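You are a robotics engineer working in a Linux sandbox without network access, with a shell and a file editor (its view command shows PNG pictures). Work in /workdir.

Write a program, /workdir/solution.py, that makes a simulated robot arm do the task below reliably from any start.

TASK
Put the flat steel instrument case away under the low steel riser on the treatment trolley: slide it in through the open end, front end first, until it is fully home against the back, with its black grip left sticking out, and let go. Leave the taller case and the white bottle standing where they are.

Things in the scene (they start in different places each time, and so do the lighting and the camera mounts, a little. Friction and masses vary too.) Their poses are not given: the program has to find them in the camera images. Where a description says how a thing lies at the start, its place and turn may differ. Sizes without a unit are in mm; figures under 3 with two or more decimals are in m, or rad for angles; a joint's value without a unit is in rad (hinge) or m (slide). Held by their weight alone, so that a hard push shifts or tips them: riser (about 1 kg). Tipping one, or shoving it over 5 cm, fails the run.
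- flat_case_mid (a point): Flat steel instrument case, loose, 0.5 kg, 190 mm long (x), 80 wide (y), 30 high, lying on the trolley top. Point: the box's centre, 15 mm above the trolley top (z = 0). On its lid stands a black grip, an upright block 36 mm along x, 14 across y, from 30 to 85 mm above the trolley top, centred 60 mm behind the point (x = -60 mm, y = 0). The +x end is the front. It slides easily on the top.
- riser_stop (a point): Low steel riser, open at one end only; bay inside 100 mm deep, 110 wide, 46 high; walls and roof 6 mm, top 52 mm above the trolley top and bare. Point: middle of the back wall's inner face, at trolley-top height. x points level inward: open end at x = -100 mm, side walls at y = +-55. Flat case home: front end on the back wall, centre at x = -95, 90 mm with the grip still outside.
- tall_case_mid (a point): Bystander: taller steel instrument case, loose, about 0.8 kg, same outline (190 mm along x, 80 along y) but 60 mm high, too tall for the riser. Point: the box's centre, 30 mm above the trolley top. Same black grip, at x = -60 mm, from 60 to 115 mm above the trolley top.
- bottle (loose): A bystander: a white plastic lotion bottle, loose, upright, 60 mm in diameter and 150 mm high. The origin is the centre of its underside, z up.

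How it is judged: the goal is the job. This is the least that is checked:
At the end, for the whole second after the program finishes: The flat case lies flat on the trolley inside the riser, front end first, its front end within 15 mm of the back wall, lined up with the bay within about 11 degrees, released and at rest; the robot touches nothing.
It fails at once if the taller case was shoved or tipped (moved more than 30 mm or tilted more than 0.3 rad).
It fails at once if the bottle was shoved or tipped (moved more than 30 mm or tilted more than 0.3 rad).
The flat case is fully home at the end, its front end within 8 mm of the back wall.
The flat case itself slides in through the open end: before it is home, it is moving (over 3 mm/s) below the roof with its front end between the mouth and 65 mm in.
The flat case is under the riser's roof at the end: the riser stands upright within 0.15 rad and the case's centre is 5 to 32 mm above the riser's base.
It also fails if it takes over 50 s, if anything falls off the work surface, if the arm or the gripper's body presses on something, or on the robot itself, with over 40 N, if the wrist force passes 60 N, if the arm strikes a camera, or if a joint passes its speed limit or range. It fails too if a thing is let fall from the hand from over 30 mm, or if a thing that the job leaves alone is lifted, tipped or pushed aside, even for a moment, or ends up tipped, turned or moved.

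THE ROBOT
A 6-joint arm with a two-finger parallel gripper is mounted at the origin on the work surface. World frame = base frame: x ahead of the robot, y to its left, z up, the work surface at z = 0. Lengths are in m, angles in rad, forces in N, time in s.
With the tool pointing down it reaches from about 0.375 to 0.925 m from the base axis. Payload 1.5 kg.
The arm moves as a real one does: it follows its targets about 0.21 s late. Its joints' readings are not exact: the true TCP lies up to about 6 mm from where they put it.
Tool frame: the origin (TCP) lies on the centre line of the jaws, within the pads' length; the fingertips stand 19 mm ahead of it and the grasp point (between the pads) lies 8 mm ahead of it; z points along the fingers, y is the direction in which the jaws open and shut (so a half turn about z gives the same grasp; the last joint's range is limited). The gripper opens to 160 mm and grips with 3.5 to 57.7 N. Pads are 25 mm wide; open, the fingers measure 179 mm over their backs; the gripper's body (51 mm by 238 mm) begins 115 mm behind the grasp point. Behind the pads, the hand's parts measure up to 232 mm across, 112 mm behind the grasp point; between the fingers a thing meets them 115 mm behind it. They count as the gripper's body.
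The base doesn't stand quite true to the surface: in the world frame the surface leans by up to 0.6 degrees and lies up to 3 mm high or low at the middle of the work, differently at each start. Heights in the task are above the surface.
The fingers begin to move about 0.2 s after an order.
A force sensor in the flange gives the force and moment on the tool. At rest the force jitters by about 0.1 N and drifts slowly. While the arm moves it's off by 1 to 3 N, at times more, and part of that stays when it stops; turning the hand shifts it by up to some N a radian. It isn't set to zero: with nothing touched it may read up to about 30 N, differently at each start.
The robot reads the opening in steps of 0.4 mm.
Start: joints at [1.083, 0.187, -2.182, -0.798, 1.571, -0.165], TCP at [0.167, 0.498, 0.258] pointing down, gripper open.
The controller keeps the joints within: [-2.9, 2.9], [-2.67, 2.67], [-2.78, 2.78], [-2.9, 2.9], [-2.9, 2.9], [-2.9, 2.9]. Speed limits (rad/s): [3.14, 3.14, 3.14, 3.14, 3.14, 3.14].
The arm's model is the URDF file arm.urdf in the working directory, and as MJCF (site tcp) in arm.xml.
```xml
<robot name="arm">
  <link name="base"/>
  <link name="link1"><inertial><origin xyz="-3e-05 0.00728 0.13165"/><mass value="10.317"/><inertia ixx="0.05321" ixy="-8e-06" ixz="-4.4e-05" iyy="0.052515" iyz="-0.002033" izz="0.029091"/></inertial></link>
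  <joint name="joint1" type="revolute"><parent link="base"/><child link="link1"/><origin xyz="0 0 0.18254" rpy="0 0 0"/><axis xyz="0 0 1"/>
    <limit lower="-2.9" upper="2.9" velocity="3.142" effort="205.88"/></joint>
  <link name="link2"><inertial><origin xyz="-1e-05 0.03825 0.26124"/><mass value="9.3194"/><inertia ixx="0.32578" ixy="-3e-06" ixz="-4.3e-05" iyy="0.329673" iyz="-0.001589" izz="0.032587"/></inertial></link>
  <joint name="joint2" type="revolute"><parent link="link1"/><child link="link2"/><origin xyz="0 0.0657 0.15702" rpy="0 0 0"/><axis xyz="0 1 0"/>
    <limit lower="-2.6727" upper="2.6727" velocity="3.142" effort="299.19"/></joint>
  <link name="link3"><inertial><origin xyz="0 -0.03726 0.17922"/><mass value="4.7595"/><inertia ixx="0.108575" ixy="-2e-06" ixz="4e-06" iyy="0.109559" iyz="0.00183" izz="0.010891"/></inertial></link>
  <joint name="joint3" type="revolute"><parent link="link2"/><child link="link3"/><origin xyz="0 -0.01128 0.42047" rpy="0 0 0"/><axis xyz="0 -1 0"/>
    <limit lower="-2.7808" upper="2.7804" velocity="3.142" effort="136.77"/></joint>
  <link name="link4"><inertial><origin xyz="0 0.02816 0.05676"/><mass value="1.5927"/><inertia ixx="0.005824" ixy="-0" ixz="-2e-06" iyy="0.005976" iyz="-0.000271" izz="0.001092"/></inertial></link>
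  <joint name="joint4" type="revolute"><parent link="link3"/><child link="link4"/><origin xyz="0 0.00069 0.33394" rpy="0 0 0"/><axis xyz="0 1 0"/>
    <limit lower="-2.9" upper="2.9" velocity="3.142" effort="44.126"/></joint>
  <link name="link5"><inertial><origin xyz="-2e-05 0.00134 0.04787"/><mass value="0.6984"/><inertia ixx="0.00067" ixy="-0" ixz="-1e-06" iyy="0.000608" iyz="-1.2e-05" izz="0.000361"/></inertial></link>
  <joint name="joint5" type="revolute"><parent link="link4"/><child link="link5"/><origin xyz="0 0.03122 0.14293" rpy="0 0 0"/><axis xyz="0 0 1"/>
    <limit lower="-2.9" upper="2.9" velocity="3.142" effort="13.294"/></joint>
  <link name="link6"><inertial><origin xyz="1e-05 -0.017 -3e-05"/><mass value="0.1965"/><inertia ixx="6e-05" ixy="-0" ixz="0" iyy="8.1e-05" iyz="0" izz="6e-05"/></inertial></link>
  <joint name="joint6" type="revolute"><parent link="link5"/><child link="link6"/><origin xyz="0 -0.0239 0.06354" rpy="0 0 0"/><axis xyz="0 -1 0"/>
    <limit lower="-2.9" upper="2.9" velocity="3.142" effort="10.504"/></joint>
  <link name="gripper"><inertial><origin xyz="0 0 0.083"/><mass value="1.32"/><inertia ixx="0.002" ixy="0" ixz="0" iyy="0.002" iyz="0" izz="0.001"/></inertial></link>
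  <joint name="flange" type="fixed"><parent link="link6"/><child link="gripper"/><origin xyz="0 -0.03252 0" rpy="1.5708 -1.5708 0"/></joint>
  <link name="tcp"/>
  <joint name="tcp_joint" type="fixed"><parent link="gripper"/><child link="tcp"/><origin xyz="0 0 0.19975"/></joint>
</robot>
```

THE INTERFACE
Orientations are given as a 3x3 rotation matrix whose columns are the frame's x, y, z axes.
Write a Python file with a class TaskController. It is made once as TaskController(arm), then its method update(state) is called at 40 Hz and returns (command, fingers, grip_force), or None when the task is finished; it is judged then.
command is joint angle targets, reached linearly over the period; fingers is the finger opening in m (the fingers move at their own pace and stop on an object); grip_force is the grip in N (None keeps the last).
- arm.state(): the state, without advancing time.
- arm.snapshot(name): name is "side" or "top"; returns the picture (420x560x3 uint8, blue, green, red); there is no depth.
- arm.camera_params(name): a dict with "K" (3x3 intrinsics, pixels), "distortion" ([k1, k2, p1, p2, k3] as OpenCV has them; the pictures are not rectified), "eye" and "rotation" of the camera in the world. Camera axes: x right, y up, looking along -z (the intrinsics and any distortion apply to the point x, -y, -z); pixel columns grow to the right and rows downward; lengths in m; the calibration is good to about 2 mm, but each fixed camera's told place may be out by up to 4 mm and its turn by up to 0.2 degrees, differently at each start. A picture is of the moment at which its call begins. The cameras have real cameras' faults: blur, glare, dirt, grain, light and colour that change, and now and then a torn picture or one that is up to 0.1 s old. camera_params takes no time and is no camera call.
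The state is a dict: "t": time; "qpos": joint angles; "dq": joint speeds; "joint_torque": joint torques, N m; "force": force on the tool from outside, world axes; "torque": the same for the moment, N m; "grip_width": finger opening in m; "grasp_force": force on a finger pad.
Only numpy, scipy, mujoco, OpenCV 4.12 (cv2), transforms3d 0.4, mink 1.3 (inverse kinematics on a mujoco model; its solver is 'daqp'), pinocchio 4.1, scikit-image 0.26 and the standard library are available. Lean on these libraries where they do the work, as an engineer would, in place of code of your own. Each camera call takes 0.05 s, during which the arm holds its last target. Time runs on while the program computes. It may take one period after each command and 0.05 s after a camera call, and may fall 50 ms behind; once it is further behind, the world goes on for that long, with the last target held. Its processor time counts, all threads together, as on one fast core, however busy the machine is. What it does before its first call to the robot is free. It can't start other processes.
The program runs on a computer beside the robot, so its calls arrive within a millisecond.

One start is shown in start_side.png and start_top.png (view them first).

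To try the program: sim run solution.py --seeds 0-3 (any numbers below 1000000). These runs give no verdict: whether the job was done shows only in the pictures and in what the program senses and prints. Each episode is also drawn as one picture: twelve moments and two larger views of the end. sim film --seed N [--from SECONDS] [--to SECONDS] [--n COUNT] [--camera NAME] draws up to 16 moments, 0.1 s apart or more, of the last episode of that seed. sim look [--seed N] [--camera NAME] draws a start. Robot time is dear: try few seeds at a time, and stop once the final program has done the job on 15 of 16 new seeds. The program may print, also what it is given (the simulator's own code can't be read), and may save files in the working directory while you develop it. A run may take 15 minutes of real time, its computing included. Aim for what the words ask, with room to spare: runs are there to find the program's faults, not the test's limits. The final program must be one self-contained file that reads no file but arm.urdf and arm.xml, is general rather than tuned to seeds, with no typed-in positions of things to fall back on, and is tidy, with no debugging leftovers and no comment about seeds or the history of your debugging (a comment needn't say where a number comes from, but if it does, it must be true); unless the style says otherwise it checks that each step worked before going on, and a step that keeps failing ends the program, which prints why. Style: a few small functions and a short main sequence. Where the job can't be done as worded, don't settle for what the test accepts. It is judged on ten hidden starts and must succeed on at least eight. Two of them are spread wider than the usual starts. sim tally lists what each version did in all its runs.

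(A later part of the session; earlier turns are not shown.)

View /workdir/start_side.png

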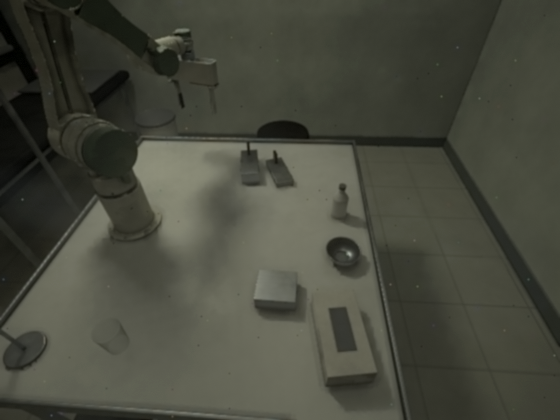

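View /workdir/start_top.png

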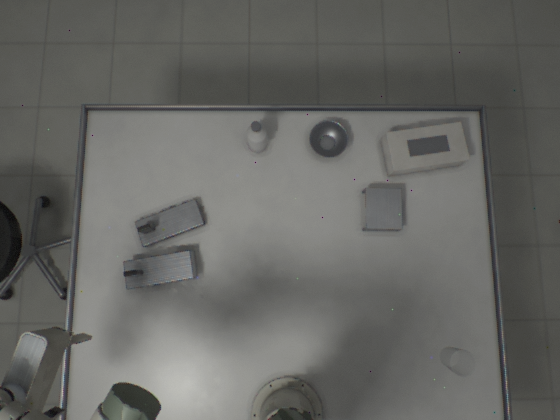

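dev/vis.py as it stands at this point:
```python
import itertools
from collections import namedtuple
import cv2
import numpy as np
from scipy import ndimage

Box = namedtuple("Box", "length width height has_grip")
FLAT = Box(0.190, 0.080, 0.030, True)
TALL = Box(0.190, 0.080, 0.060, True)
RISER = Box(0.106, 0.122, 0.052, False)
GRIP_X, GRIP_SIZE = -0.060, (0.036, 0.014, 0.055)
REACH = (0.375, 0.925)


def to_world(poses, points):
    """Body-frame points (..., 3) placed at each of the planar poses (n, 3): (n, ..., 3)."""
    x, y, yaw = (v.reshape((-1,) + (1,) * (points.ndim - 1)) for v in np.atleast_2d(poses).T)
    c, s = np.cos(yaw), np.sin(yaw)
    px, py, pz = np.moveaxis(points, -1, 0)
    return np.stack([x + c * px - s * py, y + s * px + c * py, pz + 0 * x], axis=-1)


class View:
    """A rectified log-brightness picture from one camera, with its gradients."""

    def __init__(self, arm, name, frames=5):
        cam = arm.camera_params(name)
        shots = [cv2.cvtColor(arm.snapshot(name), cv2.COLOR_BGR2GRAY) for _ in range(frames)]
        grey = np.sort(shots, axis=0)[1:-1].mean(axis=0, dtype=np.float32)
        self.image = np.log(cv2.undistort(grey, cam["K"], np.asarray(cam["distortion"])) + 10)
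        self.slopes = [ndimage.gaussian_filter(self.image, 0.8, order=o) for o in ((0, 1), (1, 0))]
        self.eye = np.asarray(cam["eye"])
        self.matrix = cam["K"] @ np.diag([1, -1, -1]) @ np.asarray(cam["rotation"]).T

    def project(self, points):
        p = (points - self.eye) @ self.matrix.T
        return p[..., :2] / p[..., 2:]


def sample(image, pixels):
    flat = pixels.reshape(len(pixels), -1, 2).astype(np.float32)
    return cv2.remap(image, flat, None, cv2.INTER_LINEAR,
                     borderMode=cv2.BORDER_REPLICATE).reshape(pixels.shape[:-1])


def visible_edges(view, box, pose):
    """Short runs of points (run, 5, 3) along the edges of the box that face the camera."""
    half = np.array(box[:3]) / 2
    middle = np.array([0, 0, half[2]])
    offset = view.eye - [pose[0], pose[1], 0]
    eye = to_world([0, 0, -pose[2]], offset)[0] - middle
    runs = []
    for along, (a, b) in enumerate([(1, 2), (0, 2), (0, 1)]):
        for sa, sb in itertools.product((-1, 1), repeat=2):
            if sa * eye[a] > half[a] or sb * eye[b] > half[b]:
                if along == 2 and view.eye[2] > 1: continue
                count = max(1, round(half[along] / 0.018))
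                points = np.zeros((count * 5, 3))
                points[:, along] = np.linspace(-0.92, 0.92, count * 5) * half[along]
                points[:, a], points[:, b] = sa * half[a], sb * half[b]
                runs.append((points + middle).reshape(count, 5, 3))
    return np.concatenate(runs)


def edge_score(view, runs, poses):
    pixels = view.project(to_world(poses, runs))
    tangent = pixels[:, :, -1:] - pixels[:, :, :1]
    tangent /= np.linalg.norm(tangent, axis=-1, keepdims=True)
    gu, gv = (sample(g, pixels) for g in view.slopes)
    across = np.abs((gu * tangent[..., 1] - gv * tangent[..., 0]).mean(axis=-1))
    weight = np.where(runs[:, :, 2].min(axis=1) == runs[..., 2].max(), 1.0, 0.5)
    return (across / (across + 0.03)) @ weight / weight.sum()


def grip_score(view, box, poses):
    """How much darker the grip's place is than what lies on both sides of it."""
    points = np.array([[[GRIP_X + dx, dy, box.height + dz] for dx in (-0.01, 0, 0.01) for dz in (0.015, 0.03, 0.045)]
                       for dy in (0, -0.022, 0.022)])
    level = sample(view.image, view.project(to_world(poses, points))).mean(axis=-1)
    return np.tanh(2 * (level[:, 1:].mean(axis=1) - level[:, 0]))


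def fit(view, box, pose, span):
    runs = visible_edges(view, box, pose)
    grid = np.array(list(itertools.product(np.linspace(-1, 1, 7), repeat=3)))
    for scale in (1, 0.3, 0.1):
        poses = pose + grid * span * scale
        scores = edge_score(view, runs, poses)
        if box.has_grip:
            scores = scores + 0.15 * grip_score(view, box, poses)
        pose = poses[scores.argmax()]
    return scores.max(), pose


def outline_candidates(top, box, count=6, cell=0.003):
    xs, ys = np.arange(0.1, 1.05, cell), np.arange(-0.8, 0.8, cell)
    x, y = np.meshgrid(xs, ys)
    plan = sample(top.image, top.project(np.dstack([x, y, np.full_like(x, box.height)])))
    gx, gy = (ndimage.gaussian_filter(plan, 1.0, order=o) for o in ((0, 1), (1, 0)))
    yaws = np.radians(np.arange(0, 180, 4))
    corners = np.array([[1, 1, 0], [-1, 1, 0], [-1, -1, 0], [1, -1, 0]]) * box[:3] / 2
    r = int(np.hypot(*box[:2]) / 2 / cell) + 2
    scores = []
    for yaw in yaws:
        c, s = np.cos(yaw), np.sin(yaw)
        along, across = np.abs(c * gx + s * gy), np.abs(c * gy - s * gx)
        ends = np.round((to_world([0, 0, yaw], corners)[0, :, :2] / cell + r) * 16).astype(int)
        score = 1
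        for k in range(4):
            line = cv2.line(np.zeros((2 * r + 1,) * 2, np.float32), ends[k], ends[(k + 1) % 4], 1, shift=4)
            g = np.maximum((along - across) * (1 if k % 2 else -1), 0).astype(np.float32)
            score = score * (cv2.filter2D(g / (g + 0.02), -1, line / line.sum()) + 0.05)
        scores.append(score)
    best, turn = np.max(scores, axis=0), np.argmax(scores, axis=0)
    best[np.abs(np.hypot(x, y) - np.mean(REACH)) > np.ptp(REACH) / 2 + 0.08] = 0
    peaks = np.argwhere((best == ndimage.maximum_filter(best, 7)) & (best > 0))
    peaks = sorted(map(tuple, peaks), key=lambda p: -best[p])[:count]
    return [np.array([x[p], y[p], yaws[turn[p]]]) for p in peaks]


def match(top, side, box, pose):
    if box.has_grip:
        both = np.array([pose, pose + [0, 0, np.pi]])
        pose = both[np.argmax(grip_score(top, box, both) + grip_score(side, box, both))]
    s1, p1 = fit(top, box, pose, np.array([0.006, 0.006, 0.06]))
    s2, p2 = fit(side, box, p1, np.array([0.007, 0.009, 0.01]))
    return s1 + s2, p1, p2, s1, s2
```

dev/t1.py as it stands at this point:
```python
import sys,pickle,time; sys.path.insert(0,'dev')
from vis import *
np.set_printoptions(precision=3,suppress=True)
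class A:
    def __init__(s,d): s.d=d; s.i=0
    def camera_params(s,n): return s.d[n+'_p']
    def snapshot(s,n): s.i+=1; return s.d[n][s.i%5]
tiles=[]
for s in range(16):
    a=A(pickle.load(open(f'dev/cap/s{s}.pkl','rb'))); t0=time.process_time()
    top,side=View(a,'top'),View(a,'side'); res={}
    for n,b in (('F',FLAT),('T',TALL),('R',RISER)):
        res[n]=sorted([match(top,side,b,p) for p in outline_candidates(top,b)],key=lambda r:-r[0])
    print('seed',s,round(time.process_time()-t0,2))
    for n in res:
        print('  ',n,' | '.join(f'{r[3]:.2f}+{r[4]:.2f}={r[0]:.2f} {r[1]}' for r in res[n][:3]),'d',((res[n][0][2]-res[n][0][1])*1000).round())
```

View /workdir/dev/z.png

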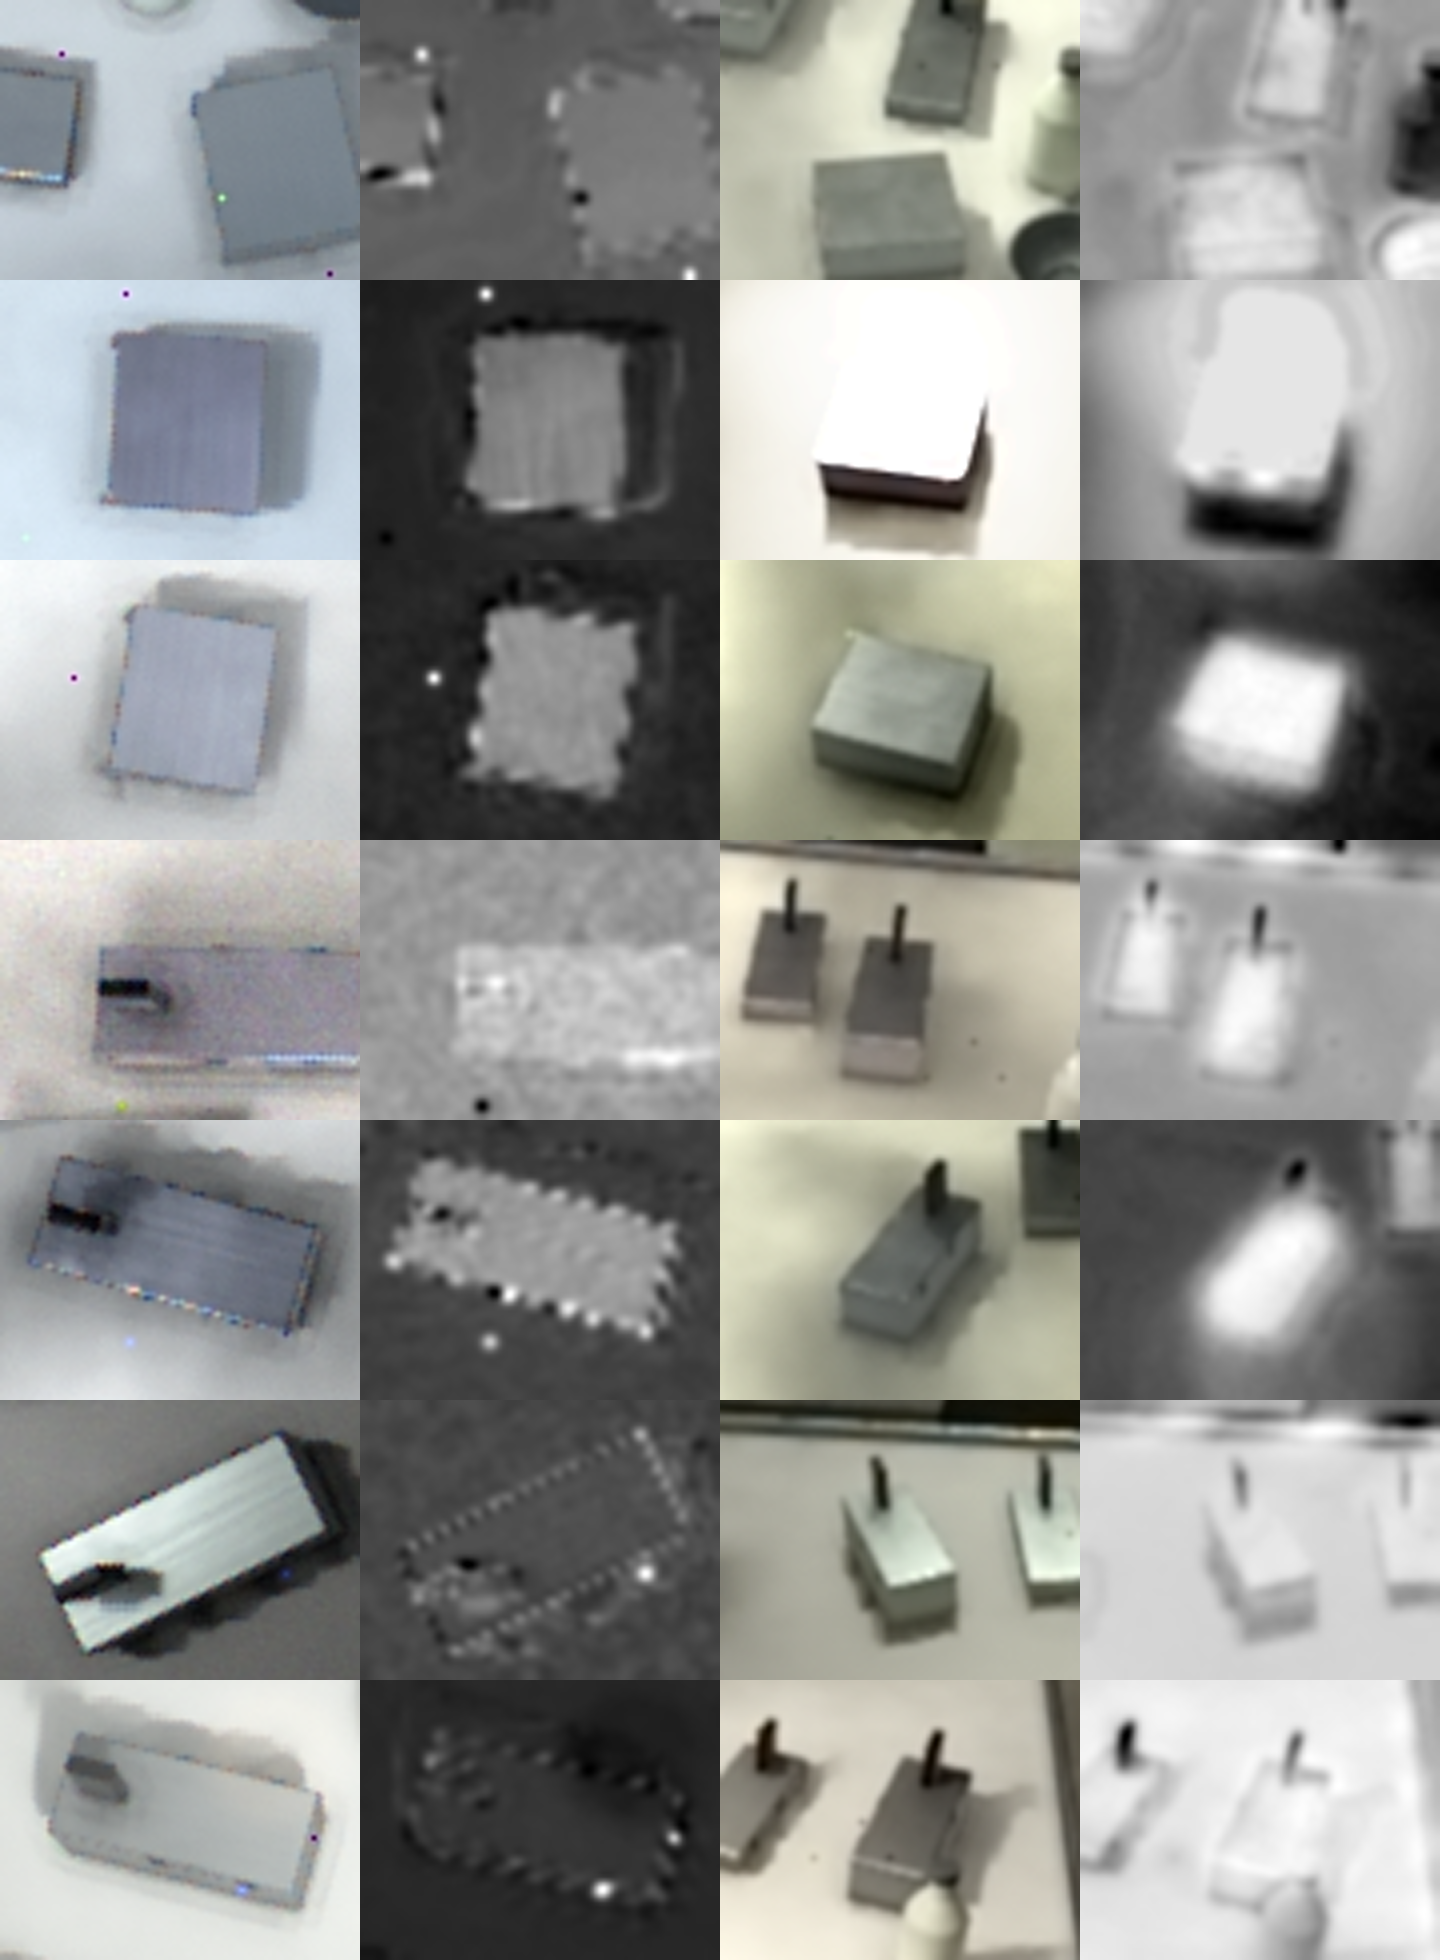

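```bash
cd /workdir; cat > dev/vis.py <<'E'
import itertools
from collections import namedtuple
import cv2
import numpy as np
from scipy import ndimage

Box = namedtuple("Box", "length width height has_grip")
FLAT = Box(0.190, 0.080, 0.030, True)
TALL = Box(0.190, 0.080, 0.060, True)
RISER = Box(0.106, 0.122, 0.052, False)
GRIP_X = -0.060
REACH = (0.375, 0.925)
P=dict(s0=0.7,s1=0.6,s2=2.5,eps=0.008,col=1.0,sur=1.0,low=0.5,grip=0.2)

def to_world(poses, points):
    """Body-frame points (..., 3) placed at each of the planar poses (n, 3): (n, ..., 3)."""
    x, y, yaw = (v.reshape((-1,) + (1,) * (points.ndim - 1)) for v in np.atleast_2d(poses).T)
    c, s = np.cos(yaw), np.sin(yaw)
    px, py, pz = np.moveaxis(points, -1, 0)
    return np.stack([x + c * px - s * py, y + s * px + c * py, pz + 0 * x], axis=-1)


def blur(image, sigma):
    return cv2.GaussianBlur(image, (0, 0), sigma)


def edge_field(image):
    """Sharp edges as (cos, sin) of twice their normal's angle, scaled to the local contrast."""
    light = image @ np.float32([0.2, 0.6, 0.2])
    tints = [cv2.medianBlur(image[..., k] - image[..., 1], 3) for k in (0, 2)]
    layers = np.dstack([blur(light, P['s0'])] + [P['col'] * blur(t, 1.0) for t in tints])
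    gu, gv = (cv2.Scharr(layers, -1, *d, scale=1 / 32) for d in ((1, 0), (0, 1)))
    field = blur(np.dstack([(gu * gu - gv * gv).sum(axis=2), (2 * gu * gv).sum(axis=2)]), P['s1'])
    field /= blur((gu * gu + gv * gv).sum(axis=2), P['s2'])[..., None] + P['eps'] ** 2
    return field / np.sqrt(np.linalg.norm(field, axis=2, keepdims=True) + 0.3)


class View:
    """A rectified log-brightness picture from one camera, with its edges."""

    def __init__(self, arm, name, frames=5):
        cam = arm.camera_params(name)
        shots = np.sort([arm.snapshot(name) for _ in range(frames)], axis=0)
        picture = shots[1:-1].mean(axis=0, dtype=np.float32)
        self.image = np.log(cv2.undistort(picture, cam["K"], np.asarray(cam["distortion"])) + 10)
        self.edges = edge_field(self.image)
        self.eye = np.asarray(cam["eye"])
        self.matrix = cam["K"] @ np.diag([1, -1, -1]) @ np.asarray(cam["rotation"]).T

    def project(self, points):
        p = (points - self.eye) @ self.matrix.T
        return p[..., :2] / p[..., 2:]


def sample(image, pixels):
    flat = pixels.reshape(len(pixels), -1, 2).astype(np.float32)
    values = cv2.remap(image, flat, None, cv2.INTER_LINEAR, borderMode=cv2.BORDER_REPLICATE)
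    return values.reshape(pixels.shape[:-1] + image.shape[2:])


def visible_edges(view, box, pose):
    """Short runs of points (run, 5, 3) along the edges of the box that face the camera."""
    half = np.array(box[:3]) / 2
    middle = np.array([0, 0, half[2]])
    eye = to_world([0, 0, -pose[2]], view.eye - [pose[0], pose[1], 0])[0] - middle
    runs = []
    for along, (a, b) in enumerate([(1, 2), (0, 2), (0, 1)]):
        for sa, sb in itertools.product((-1, 1), repeat=2):
            if sa * eye[a] > half[a] or sb * eye[b] > half[b]:
                if along == 2 and view.eye[2] > 1: continue
                count = max(1, round(half[along] / 0.015))
                points = np.zeros((count * 5, 3))
                points[:, along] = np.linspace(-0.9, 0.9, count * 5) * half[along]
                points[:, a], points[:, b] = sa * half[a], sb * half[b]
                runs.append((points + middle).reshape(count, 5, 3))
    return np.concatenate(runs)


def score(view, box, runs, poses, shifts=np.zeros((1, 2))):
    shifts = shifts[:, None, None]
    pixels = view.project(to_world(poses, runs)) + shifts
    du, dv = np.moveaxis(pixels[:, :, -1] - pixels[:, :, 0], -1, 0)
    normal = np.dstack([dv * dv - du * du, -2 * du * dv]) / (du * du + dv * dv)[..., None]
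    support = (sample(view.edges, pixels).mean(axis=2) * normal).sum(axis=2)
    weight = np.where(runs[..., 2].min(axis=1) > box.height - 0.001, 1.0, P['low'])
    total = support @ weight / weight.sum()
    if box.has_grip:
        points = np.array([[[GRIP_X + dx, dy, box.height + dz] for dx in (-0.01, 0.01) for dz in (0.01, 0.03, 0.05)]
                           for dy in (0, -0.022, 0.022)])
        level = sample(view.image, view.project(to_world(poses, points)) + shifts).mean(axis=(2, 3))
        total = total + P['grip'] * np.tanh(2 * (level[:, 1:].mean(axis=1) - level[:, 0]))
    return total


def fit(view, box, pose, span):
    runs = visible_edges(view, box, pose)
    grid = np.array(list(itertools.product(np.linspace(-1, 1, 7), repeat=3)))
    for scale in (1, 0.3, 0.1):
        poses = pose + grid * span * scale
        scores = score(view, box, runs, poses)
        pose = poses[scores.argmax()]
    return scores.max(), pose


def outline_candidates(top, box, count=6, cell=0.003):
    x, y = np.meshgrid(np.arange(0.1, 1.05, cell), np.arange(-0.8, 0.8, cell))
    plan = sample(top.image, top.project(np.dstack([x, y, np.full_like(x, box.height)])))
    field = blur(edge_field(plan), 0.7)
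    field -= P['sur']*blur(field, 4)
    yaws = np.radians(np.arange(0, 180, 4))
    corners = np.array([[1, 1, 0], [-1, 1, 0], [-1, -1, 0], [1, -1, 0]]) * box[:3] / 2
    r = int(np.hypot(*box[:2]) / 2 / cell) + 2
    scores = []
    for yaw in yaws:
        ends = np.round((to_world([0, 0, yaw], corners)[0, :, :2] / cell + r) * 16).astype(int)
        outline = np.zeros((2 * r + 1,) * 2, np.float32)
        for k in range(4):
            cv2.line(outline, ends[k], ends[(k + 1) % 4], 1 if k % 2 else -1, shift=4)
        facing = field @ np.float32([np.cos(2 * yaw), np.sin(2 * yaw)])
        scores.append(cv2.filter2D(facing, -1, outline / np.abs(outline).sum()))
    best, turn = np.max(scores, axis=0), np.argmax(scores, axis=0)
    best[np.abs(np.hypot(x, y) - np.mean(REACH)) > np.ptp(REACH) / 2 + 0.08] = 0
    peaks = np.argwhere((best == ndimage.maximum_filter(best, 7)) & (best > 0))
    peaks = sorted(map(tuple, peaks), key=lambda p: -best[p])[:count]
    return [np.array([x[p], y[p], yaws[turn[p]]]) for p in peaks]

SH=np.array(list(itertools.product(np.arange(-3,3.1,0.5),repeat=2)))
def match(top, side, box, pose):
    if box.has_grip:
        pose = max((pose, pose + [0, 0, np.pi]), key=lambda p: sum(score(v,box,visible_edges(v,box,p),p)[0] for v in (top,side)))
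    s1, p1 = fit(top, box, pose, np.array([0.005, 0.005, 0.05]))
    return s1, p1, score(side,box,visible_edges(side,box,p1),p1,SH)
E
cat > dev/t1.py <<'E'
import sys,pickle,time,glob; sys.path.insert(0,'dev')
from vis import *
for a in sys.argv[1:]: k,v=a.split('='); P[k]=float(v)
cv2.setNumThreads(1)
np.set_printoptions(precision=3,suppress=True)
class A:
    def __init__(s,d): s.d=d; s.i=0
    def camera_params(s,n): return s.d[n+'_p']
    def snapshot(s,n): s.i+=1; return s.d[n][s.i%5]
def one(s):
    a=A(pickle.load(open(f'dev/cap/s{s}.pkl','rb'))); t0=time.process_time()
    top,side=View(a,'top'),View(a,'side')
    res=[[match(top,side,b,p) for p in outline_candidates(top,b)] for b in (FLAT,TALL,RISER)]
    tr=[]
    for c in itertools.product(*res):
        if min(np.linalg.norm(u[1][:2]-v[1][:2]) for u,v in itertools.combinations(c,2))<0.08: continue
        m=sum(u[2] for u in c); tr.append((sum(u[0] for u in c)+m.max(),m.argmax(),c))
    tr.sort(key=lambda t:-t[0]); S,k,c=tr[0]
    mar=[S-max([t[0] for t in tr if np.linalg.norm(t[2][i][1][:2]-c[i][1][:2])>0.03]+[0]) for i in range(3)]
    txt=f'{s} t{time.process_time()-t0:.1f} margin {np.round(mar,2)} sh{SH[k]} '+' | '.join(f'{u[0]:.2f} {u[2][k]:.2f} {u[1]}' for u in c)
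    ims=[]
    for v,sh in((top,0),(side,SH[k])):
        im=cv2.resize(cv2.normalize(np.exp(v.image),None,0,255,cv2.NORM_MINMAX).astype('uint8'),None,fx=2,fy=2,interpolation=cv2.INTER_CUBIC)
        for b,u,col in zip((FLAT,TALL,RISER),c,((0,255,0),(0,0,255),(255,255,0))):
            for p in (v.project(to_world(u[1],visible_edges(v,b,u[1])))+sh).reshape(-1,2): 
                q=np.round(p*2+.5).astype(int); im[q[1],q[0]]=col
        ims.append(im[220:700,160:880] if v is top else im[220:700,400:760])
    return txt,np.hstack(ims)
import multiprocessing as mp
out=mp.Pool(4).map(one,range(16))
for t,_ in out: print(t)
for j in range(2): cv2.imwrite(f'dev/o{j}.png',np.vstack([np.hstack([out[j*8+i*2][1],out[j*8+i*2+1][1]]) for i in range(4)]))
E
OMP_NUM_THREADS=1 python dev/t1.py
```

View /workdir/dev/o0.png

```text
0 t1.8 margin [0.37 0.37 0.83] sh[-1.  0.] 1.22 0.83 [0.529 0.373 4.95 ] | 1.10 0.80 [0.305 0.425 5.123] | 1.03 0.92 [ 0.417 -0.316  1.378]
1 t1.8 margin [1.05 0.48 0.48] sh[1.5 2.5] 0.96 0.90 [0.665 0.175 4.528] | 0.80 0.52 [ 0.774 -0.392  1.707] | 0.74 0.53 [ 0.771 -0.478  1.722]
2 t1.8 margin [0.62 0.59 0.39] sh[-0.5  0. ] 1.18 0.75 [0.606 0.335 4.365] | 1.20 0.92 [0.419 0.272 4.799] | 0.83 0.76 [ 0.446 -0.224  1.416]
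3 t1.8 margin [0.6  0.54 0.91] sh[0. 2.] 1.13 1.08 [0.501 0.345 4.709] | 1.05 1.03 [0.381 0.304 4.804] | 1.18 0.95 [ 0.417 -0.135  1.599]
4 t1.7 margin [0.86 0.78 1.13] sh[ 0.5 -0.5] 1.15 1.03 [0.529 0.273 4.608] | 1.03 1.13 [0.314 0.343 5.041] | 1.12 0.89 [ 0.608 -0.108  1.401]
5 t1.7 margin [0.35 0.35 0.43] sh[0.  1.5] 1.20 0.71 [0.444 0.206 4.646] | 1.26 0.82 [0.576 0.354 4.877] | 1.10 0.48 [ 0.44  -0.15   1.488]
6 t1.6 margin [0.28 0.02 0.82] sh[ 1.5 -1. ] 1.05 1.04 [0.45  0.345 4.744] | 0.74 0.54 [ 0.784 -0.442  4.884] | 1.06 0.99 [ 0.544 -0.317  1.514]
7 t1.6 margin [0.86 0.61 0.66] sh[-1.   0.5] 1.21 1.07 [0.511 0.156 4.749] | 1.27 0.95 [0.394 0.282 4.762] | 1.00 0.97 [ 0.457 -0.27   1.458]
8 t1.8 margin [0.91 0.58 0.83] sh[0.  1.5] 1.22 0.97 [0.424 0.283 4.701] | 1.10 0.84 [0.605 0.245 4.353] | 1.07 0.88 [ 0.406 -0.217  1.672]
9 t1.7 margin [0.8  0.53 0.71] sh[-2.5  0.5] 1.18 0.81 [0.52  0.433 5.249] | 1.09 0.80 [0.625 0.242 4.207] | 1.01 1.10 [ 0.574 -0.121  1.696]
10 t1.7 margin [0.81 0.01 0.45] sh[-0.5 -1. ] 0.88 0.92 [0.55  0.403 4.892] | 0.77 0.56 [ 0.781 -0.44   4.877] | 0.91 0.82 [ 0.509 -0.203  1.426]
11 t1.7 margin [0.68 0.07 0.86] sh[1.5 1. ] 1.11 0.90 [0.537 0.243 4.377] | 0.81 0.49 [ 0.773 -0.399  1.707] | 1.05 0.87 [ 0.454 -0.248  1.385]
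12 t1.8 margin [1.03 0.86 0.72] sh[-2.  0.] 1.15 1.16 [0.558 0.378 4.797] | 1.13 1.21 [0.46  0.203 4.905] | 0.99 0.97 [ 0.522 -0.078  1.444]
13 t1.8 margin [0.73 0.72 0.95] sh[-1.5  0.5] 1.19 0.87 [0.564 0.388 4.927] | 1.20 0.79 [0.392 0.325 5.17 ] | 0.95 1.15 [ 0.567 -0.132  1.476]
14 t1.8 margin [1.01 1.01 0.8 ] sh[-0.5  1.5] 1.16 0.92 [0.434 0.373 4.977] | 1.23 1.14 [0.57  0.315 4.769] | 1.04 0.95 [ 0.529 -0.178  1.722]
15 t1.8 margin [0.89 0.67 0.78] sh[-0.5  1. ] 1.17 1.08 [0.556 0.301 4.825] | 1.19 0.99 [0.757 0.418 4.92 ] | 1.19 0.87 [ 0.491 -0.094  1.385]
```

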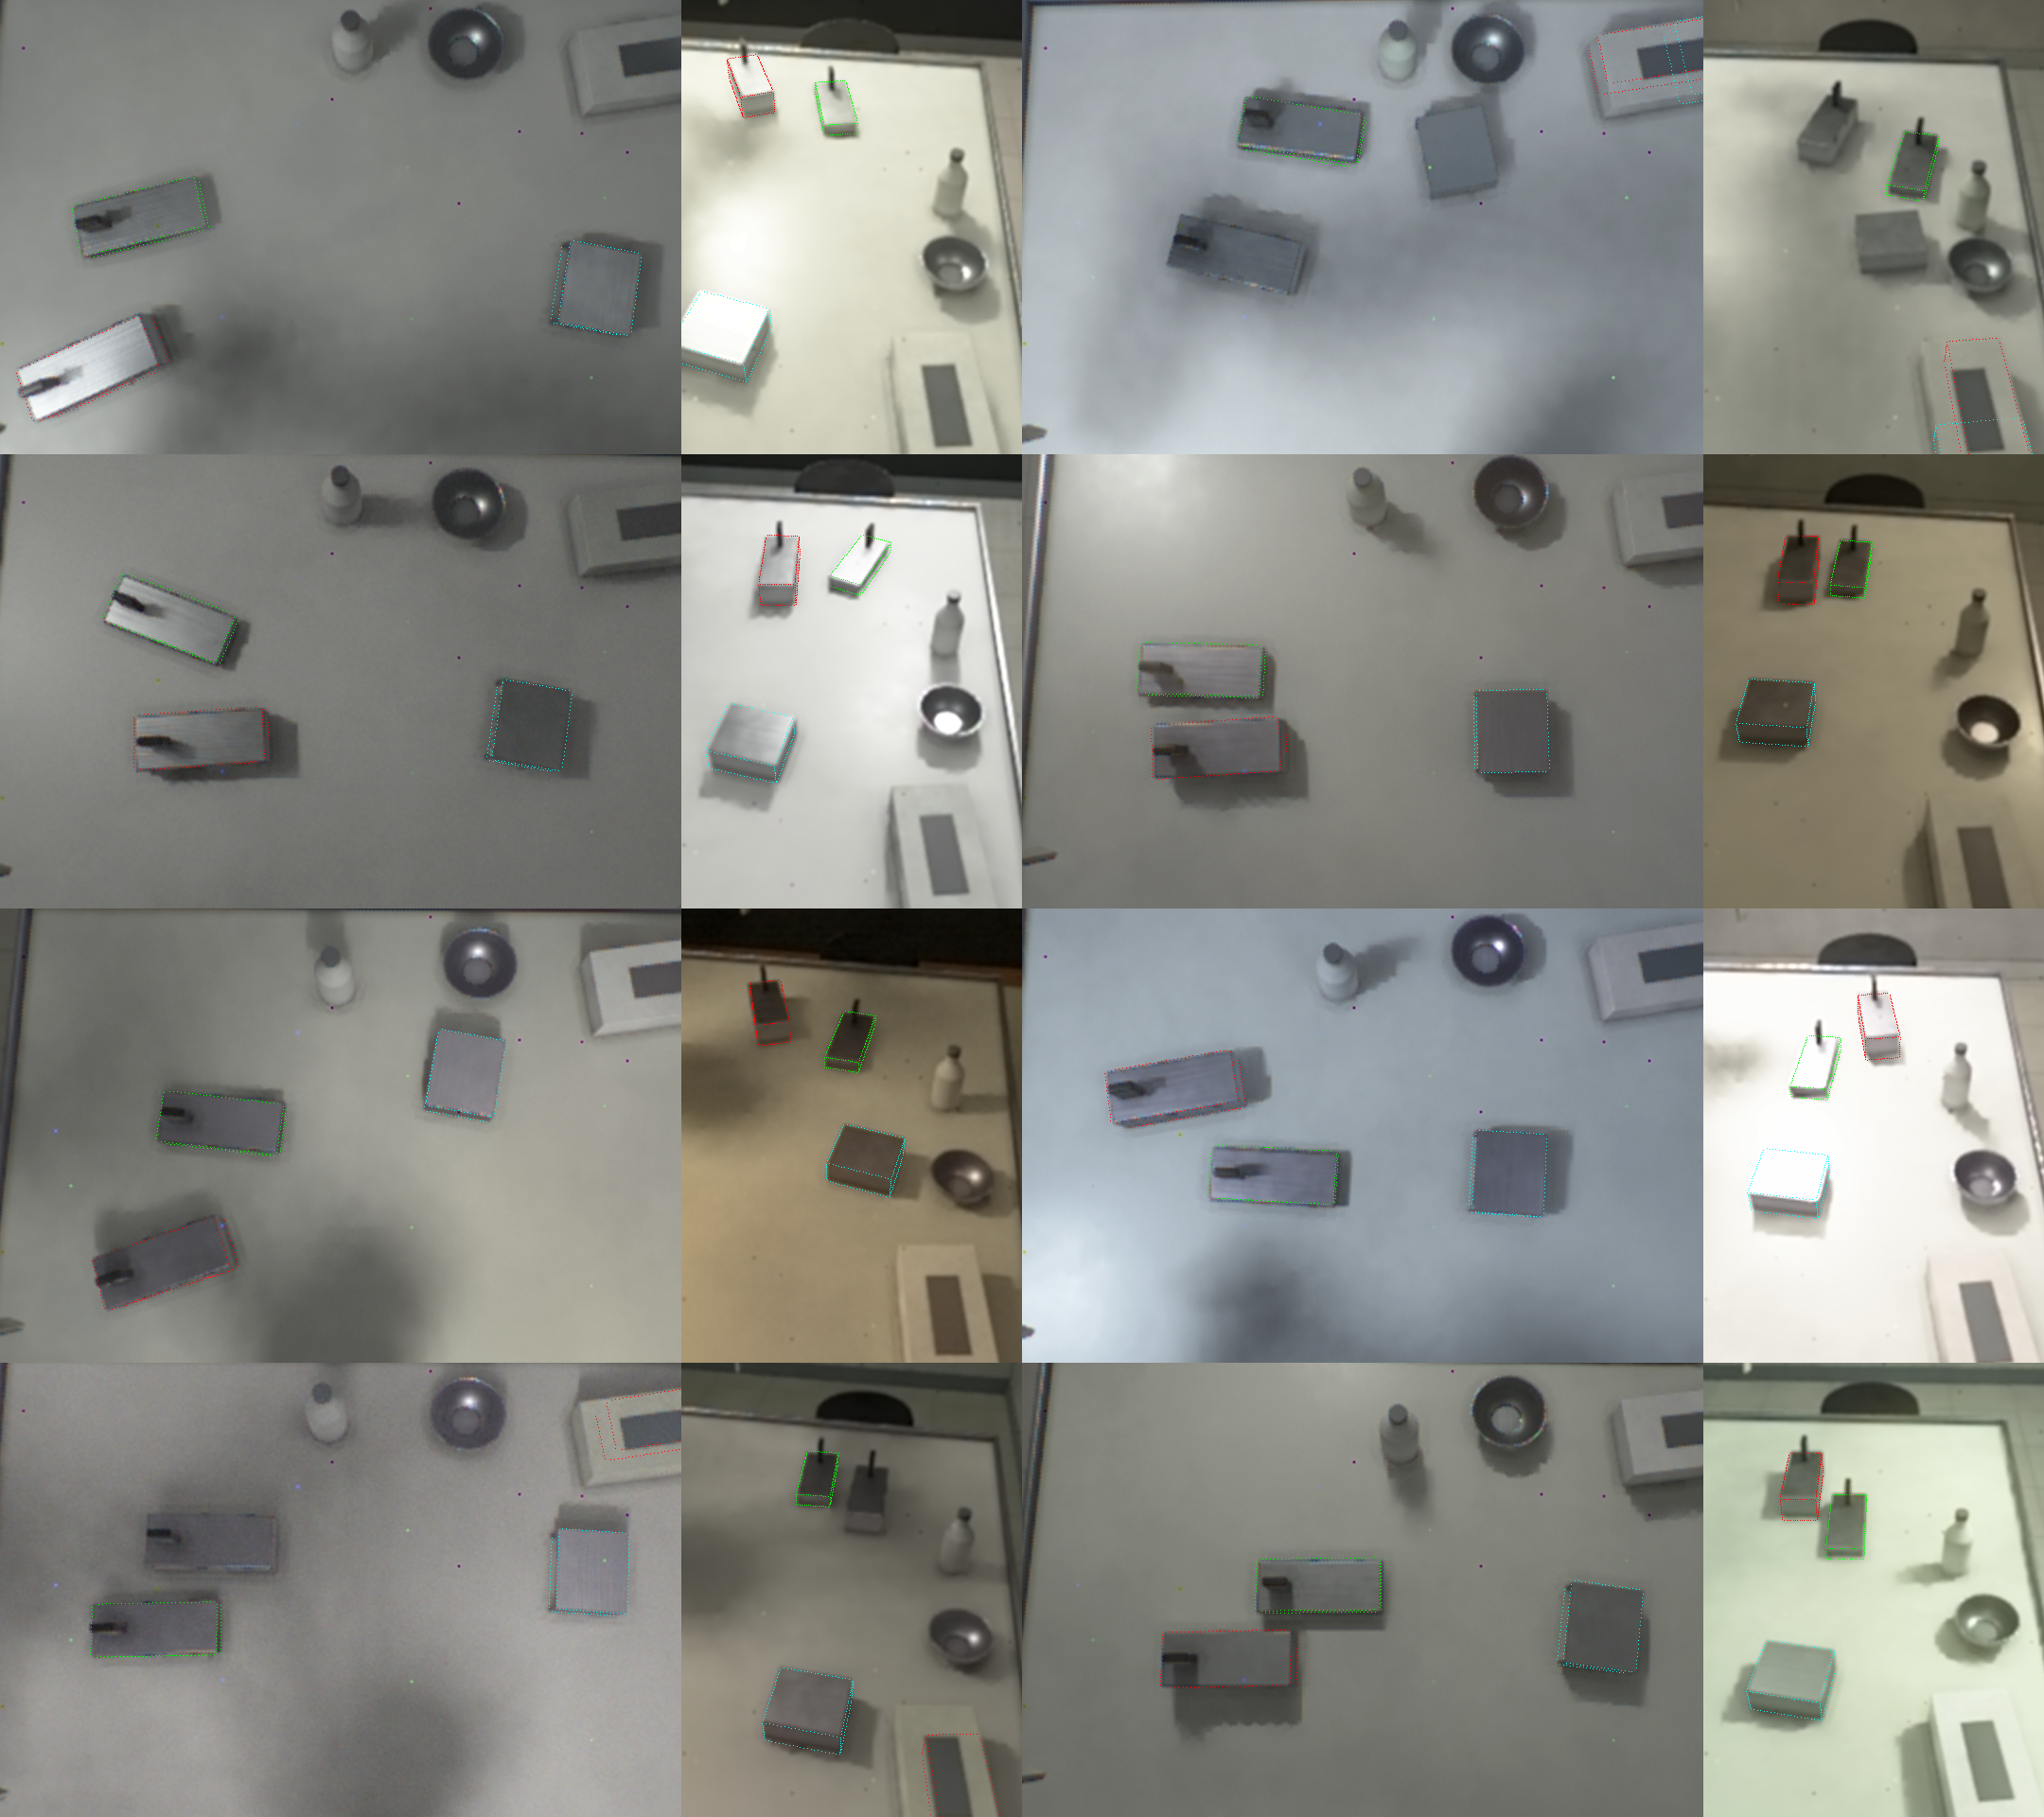

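```bash
cd /workdir; cat > dev/t3.py <<'E'
import sys,pickle; sys.path.insert(0,'dev')
from vis import *
np.set_printoptions(precision=3,suppress=True)
class A:
    def __init__(s,d): s.d=d; s.i=0
    def camera_params(s,n): return s.d[n+'_p']
    def snapshot(s,n): s.i+=1; return s.d[n][s.i%5]
ims=[]
for s in (1,6,10,11):
    a=A(pickle.load(open(f'dev/cap/s{s}.pkl','rb'))); top=View(a,'top'); side=View(a,'side')
    for b in (TALL,RISER):
        print(s,b.height,[(p[:2].round(2).tolist(),round(float(match(top,side,b,p)[0]),2)) for p in outline_candidates(top,b,14)])
    f=top.edges; h=np.dstack([(np.degrees(np.arctan2(f[...,1],f[...,0]))%360)/2,0*f[...,0]+255,np.clip(np.linalg.norm(f,axis=2)*170,0,255)]).astype('uint8')
    ims.append(cv2.resize(cv2.cvtColor(h,cv2.COLOR_HSV2BGR)[100:330,80:480],None,fx=2,fy=2))
cv2.imwrite('dev/z.png',np.vstack([np.hstack(ims[:2]),np.hstack(ims[2:])]))
E
python dev/t3.py
```

View /workdir/dev/z.png

```text
1 0.06 [([0.78, -0.43], 0.75), ([0.51, -0.8], 0.36), ([0.78, -0.45], 0.69), ([0.77, -0.38], 0.77), ([0.77, -0.39], 0.8), ([0.46, -0.8], 0.33), ([0.66, 0.17], 0.87), ([0.56, -0.8], 0.2), ([0.74, -0.38], 0.87), ([0.77, 0.55], 0.51), ([0.83, -0.42], 0.48), ([0.77, -0.36], 0.54), ([0.57, -0.8], 0.23), ([0.83, -0.48], 0.49)]
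1 0.052 [([0.74, -0.42], 0.74), ([0.77, -0.48], 0.74), ([0.79, -0.42], 0.61), ([0.92, -0.39], 0.64), ([0.92, -0.37], 0.6), ([0.92, -0.25], 0.55), ([0.61, -0.07], 0.88), ([0.92, -0.21], 0.57), ([0.75, -0.36], 0.81), ([0.92, -0.09], 0.54), ([0.92, -0.06], 0.57), ([0.92, 0.08], 0.52), ([0.81, -0.53], 0.47), ([0.92, 0.39], 0.53)]
6 0.06 [([0.79, -0.45], 0.75), ([0.78, -0.44], 0.74), ([0.78, -0.4], 0.77), ([0.78, -0.39], 0.77), ([0.54, -0.8], 0.46), ([0.35, -0.8], 0.46), ([0.4, -0.8], 0.36), ([0.78, -0.37], 0.54), ([0.45, 0.33], 1.01), ([0.43, -0.8], 0.28), ([0.59, 0.26], 0.95), ([0.79, -0.49], 0.39), ([0.59, -0.8], 0.2), ([0.35, -0.72], 0.45)]
6 0.052 [([0.54, -0.32], 1.06), ([0.79, -0.42], 0.53), ([0.74, -0.43], 0.65), ([0.77, -0.49], 0.67), ([0.58, -0.32], 0.62), ([0.81, -0.54], 0.45), ([0.77, -0.43], 0.56), ([0.87, -0.36], 0.33), ([0.39, -0.77], 0.24), ([0.75, -0.36], 0.72), ([0.82, -0.24], 0.43), ([0.78, -0.54], 0.49), ([0.61, -0.32], 0.4), ([0.82, 0.53], 0.55)]
10 0.06 [([0.78, -0.44], 0.77), ([0.78, -0.39], 0.81), ([0.78, -0.45], 0.7), ([0.83, -0.49], 0.53), ([0.13, 0.72], 0.57), ([0.83, -0.43], 0.53), ([0.78, -0.42], 0.56), ([0.78, 0.55], 0.48), ([0.77, -0.37], 0.55), ([0.83, -0.46], 0.43), ([0.19, 0.7], 0.41), ([0.79, -0.49], 0.4), ([0.77, -0.54], 0.42), ([0.83, -0.39], 0.49)]
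10 0.052 [([0.79, -0.42], 0.62), ([0.74, -0.43], 0.73), ([0.51, -0.2], 0.91), ([0.77, -0.49], 0.64), ([0.81, -0.54], 0.5), ([0.75, -0.48], 0.5), ([0.54, 0.36], 0.59), ([0.8, -0.48], 0.4), ([0.77, -0.43], 0.55), ([0.82, 0.54], 0.54), ([0.53, 0.7], 0.54), ([0.67, 0.65], 0.4), ([0.54, 0.34], 0.56), ([0.49, 0.65], 0.3)]
11 0.06 [([0.78, -0.4], 0.81), ([0.78, -0.44], 0.66), ([0.14, 0.72], 0.68), ([0.77, -0.38], 0.62), ([0.53, 0.24], 1.08), ([0.78, -0.45], 0.62), ([0.91, -0.42], 0.73), ([0.67, 0.62], 0.5), ([0.74, 0.62], 0.46), ([0.72, 0.62], 0.45), ([0.76, 0.62], 0.45), ([0.7, 0.62], 0.45), ([0.17, 0.72], 0.57), ([0.77, -0.32], 0.62)]
11 0.052 [([0.45, -0.25], 1.05), ([0.74, -0.43], 0.7), ([0.48, -0.25], 0.66), ([0.54, 0.66], 0.74), ([0.79, -0.42], 0.53), ([0.75, -0.36], 0.72), ([0.77, -0.42], 0.53), ([0.81, 0.01], 0.59), ([0.77, -0.49], 0.53), ([0.31, -0.65], 0.55), ([0.81, -0.54], 0.47), ([0.43, -0.24], 0.6), ([0.42, -0.65], 0.52), ([0.73, -0.37], 0.61)]
```

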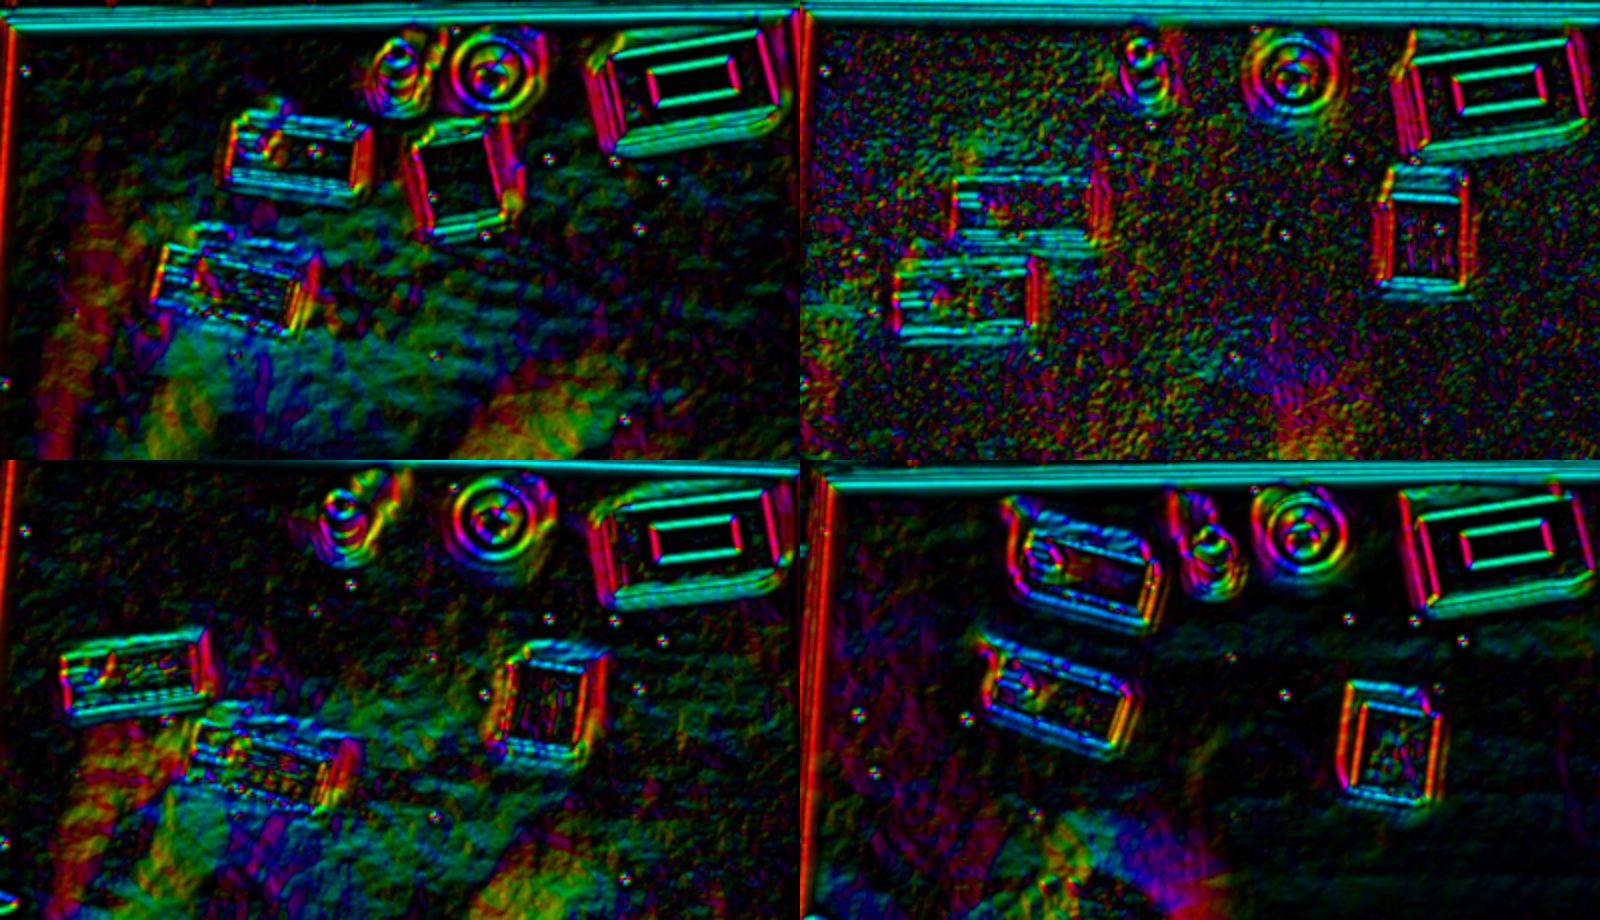

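```bash
cd /workdir; python - <<'E'
s=open('dev/vis.py').read()
a=s.index('def outline_candidates'); b=s.index('SH=np')
s=s[:a]+'''def outline_candidates(top, side, box, count=12, cell=0.004):
    x, y = np.meshgrid(np.arange(0.1, 1.05, cell), np.arange(-0.8, 0.8, cell))
    lid = np.dstack([x, y, np.full_like(x, box.height)])
    field = 0
    for view, weight in ((top, 1), (side, P['ws'])):
        field = field + weight * blur(edge_field(sample(view.image, view.project(lid))), 0.7)
    yaws = np.radians(np.arange(0, 180, 5))
    corners = np.array([[1, 1, 0], [-1, 1, 0], [-1, -1, 0], [1, -1, 0]]) * box[:3] / 2
    r = int(np.hypot(*box[:2]) / 2 / cell) + 2
    scores = np.ones((len(yaws),) + x.shape, np.float32)
    for yaw, product in zip(yaws, scores):
        ends = np.round((to_world([0, 0, yaw], corners)[0, :, :2] / cell + r) * 16).astype(int)
        facing = field @ np.float32([np.cos(2 * yaw), np.sin(2 * yaw)])
        for k in range(4):
            line = cv2.line(np.zeros((2 * r + 1,) * 2, np.float32), ends[k], ends[(k + 1) % 4], 1, shift=4)
            product *= np.clip(cv2.filter2D(facing if k % 2 else -facing, -1, line / line.sum()), 0.02, P['cap'])
    best, turn = scores.max(axis=0), scores.argmax(axis=0)
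    best[np.abs(np.hypot(x, y) - np.mean(REACH)) > np.ptp(REACH) / 2 + 0.08] = 0
    peaks = peak_local_max(best, min_distance=3, num_peaks=count)
    return [np.array([x[i, j], y[i, j], yaws[turn[i, j]]]) for i, j in peaks]

'''+s[b:]
s=s.replace("from scipy import ndimage","from skimage.feature import peak_local_max").replace("grip=0.2)","grip=0.2,ws=0.6,cap=5)").replace("np.array([0.005, 0.005, 0.05])","np.array([0.007, 0.007, 0.07])")
open('dev/vis.py','w').write(s)
s=open('dev/t1.py').read()
s=s.replace("[[match(top,side,b,p) for p in outline_candidates(top,b)]","[[match(top,side,b,p)+(i,) for i,p in enumerate(outline_candidates(top,side,b))]").replace("{u[1]}' for","{u[1]} #{u[3]}' for")
open('dev/t1.py','w').write(s)
E
OMP_NUM_THREADS=1 python dev/t1.py;
```

```text
0 t2.7 margin [0.38 0.38 0.83] sh[-1.  0.] 1.22 0.83 [0.529 0.372 4.949] #0 | 1.10 0.81 [0.305 0.424 5.123] #7 | 1.03 0.92 [ 0.417 -0.316  1.382] #0
1 t2.8 margin [0.61 0.09 0.6 ] sh[1.5 2.5] 0.96 1.00 [0.666 0.175 4.547] #0 | 0.85 0.78 [0.473 0.268 4.491] #4 | 0.88 1.02 [ 0.621 -0.066  1.752] #0
2 t2.7 margin [0.64 0.59 0.52] sh[-0.5  0. ] 1.18 0.76 [0.606 0.335 4.367] #3 | 1.20 0.92 [0.419 0.272 4.797] #3 | 0.83 0.74 [ 0.446 -0.224  1.415] #0
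3 t2.7 margin [0.58 0.49 0.91] sh[0. 2.] 1.13 1.08 [0.501 0.345 4.71 ] #0 | 1.03 1.04 [0.381 0.304 4.802] #0 | 1.18 0.94 [ 0.416 -0.135  1.596] #0
4 t2.7 margin [0.85 0.8  0.84] sh[ 0.5 -0.5] 1.15 1.03 [0.529 0.272 4.609] #0 | 1.03 1.13 [0.314 0.343 5.04 ] #0 | 1.12 0.89 [ 0.608 -0.108  1.396] #0
5 t2.8 margin [0.43 0.43 0.43] sh[0.  1.5] 1.20 0.71 [0.444 0.206 4.644] #0 | 1.26 0.82 [0.576 0.354 4.878] #0 | 1.10 0.48 [ 0.44  -0.15   1.488] #0
6 t2.8 margin [0.66 0.67 0.83] sh[ 1. -1.] 1.05 0.94 [0.45  0.345 4.744] #0 | 0.95 1.09 [0.585 0.26  4.708] #2 | 1.06 0.98 [ 0.544 -0.317  1.516] #0
7 t2.8 margin [0.79 0.61 0.67] sh[-1.   0.5] 1.21 1.07 [0.511 0.156 4.747] #0 | 1.27 0.95 [0.394 0.282 4.765] #0 | 1.00 0.97 [ 0.457 -0.27   1.46 ] #0
8 t2.7 margin [0.91 0.52 0.75] sh[0.  1.5] 1.23 0.96 [0.424 0.286 4.703] #3 | 1.04 0.84 [0.604 0.242 4.352] #6 | 1.07 0.88 [ 0.406 -0.217  1.672] #0
9 t2.7 margin [0.65 0.34 0.71] sh[-2.5  0.5] 1.18 0.81 [0.52  0.433 5.249] #1 | 1.10 0.80 [0.625 0.242 4.207] #1 | 1.01 1.10 [ 0.575 -0.121  1.695] #0
10 t2.8 margin [0.71 0.13 0.59] sh[ 0. -1.] 0.93 1.05 [0.541 0.4   4.857] #0 | 0.82 0.76 [0.412 0.207 4.437] #3 | 0.91 0.88 [ 0.509 -0.203  1.427] #0
11 t2.8 margin [0.7  0.4  0.78] sh[1.5 1. ] 1.11 0.89 [0.537 0.243 4.38 ] #1 | 0.87 0.83 [0.723 0.198 4.437] #2 | 1.05 0.88 [ 0.454 -0.248  1.385] #0
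12 t2.8 margin [0.95 0.94 0.74] sh[-2.  0.] 1.15 1.16 [0.558 0.378 4.797] #2 | 1.13 1.21 [0.46  0.203 4.906] #4 | 0.99 0.98 [ 0.523 -0.078  1.446] #0
13 t2.7 margin [0.73 0.53 0.8 ] sh[-1.5  0.5] 1.19 0.87 [0.564 0.388 4.928] #0 | 1.20 0.80 [0.392 0.325 5.17 ] #3 | 0.95 1.15 [ 0.567 -0.132  1.477] #0
14 t2.6 margin [0.81 0.95 0.8 ] sh[-0.5  1.5] 1.16 0.92 [0.434 0.373 4.974] #1 | 1.23 1.14 [0.57  0.315 4.767] #0 | 1.04 0.94 [ 0.529 -0.178  1.722] #0
15 t2.7 margin [1.   0.78 0.78] sh[-0.5  1. ] 1.17 1.08 [0.556 0.301 4.825] #0 | 1.19 0.99 [0.757 0.418 4.92 ] #0 | 1.19 0.87 [ 0.491 -0.094  1.392] #0
```

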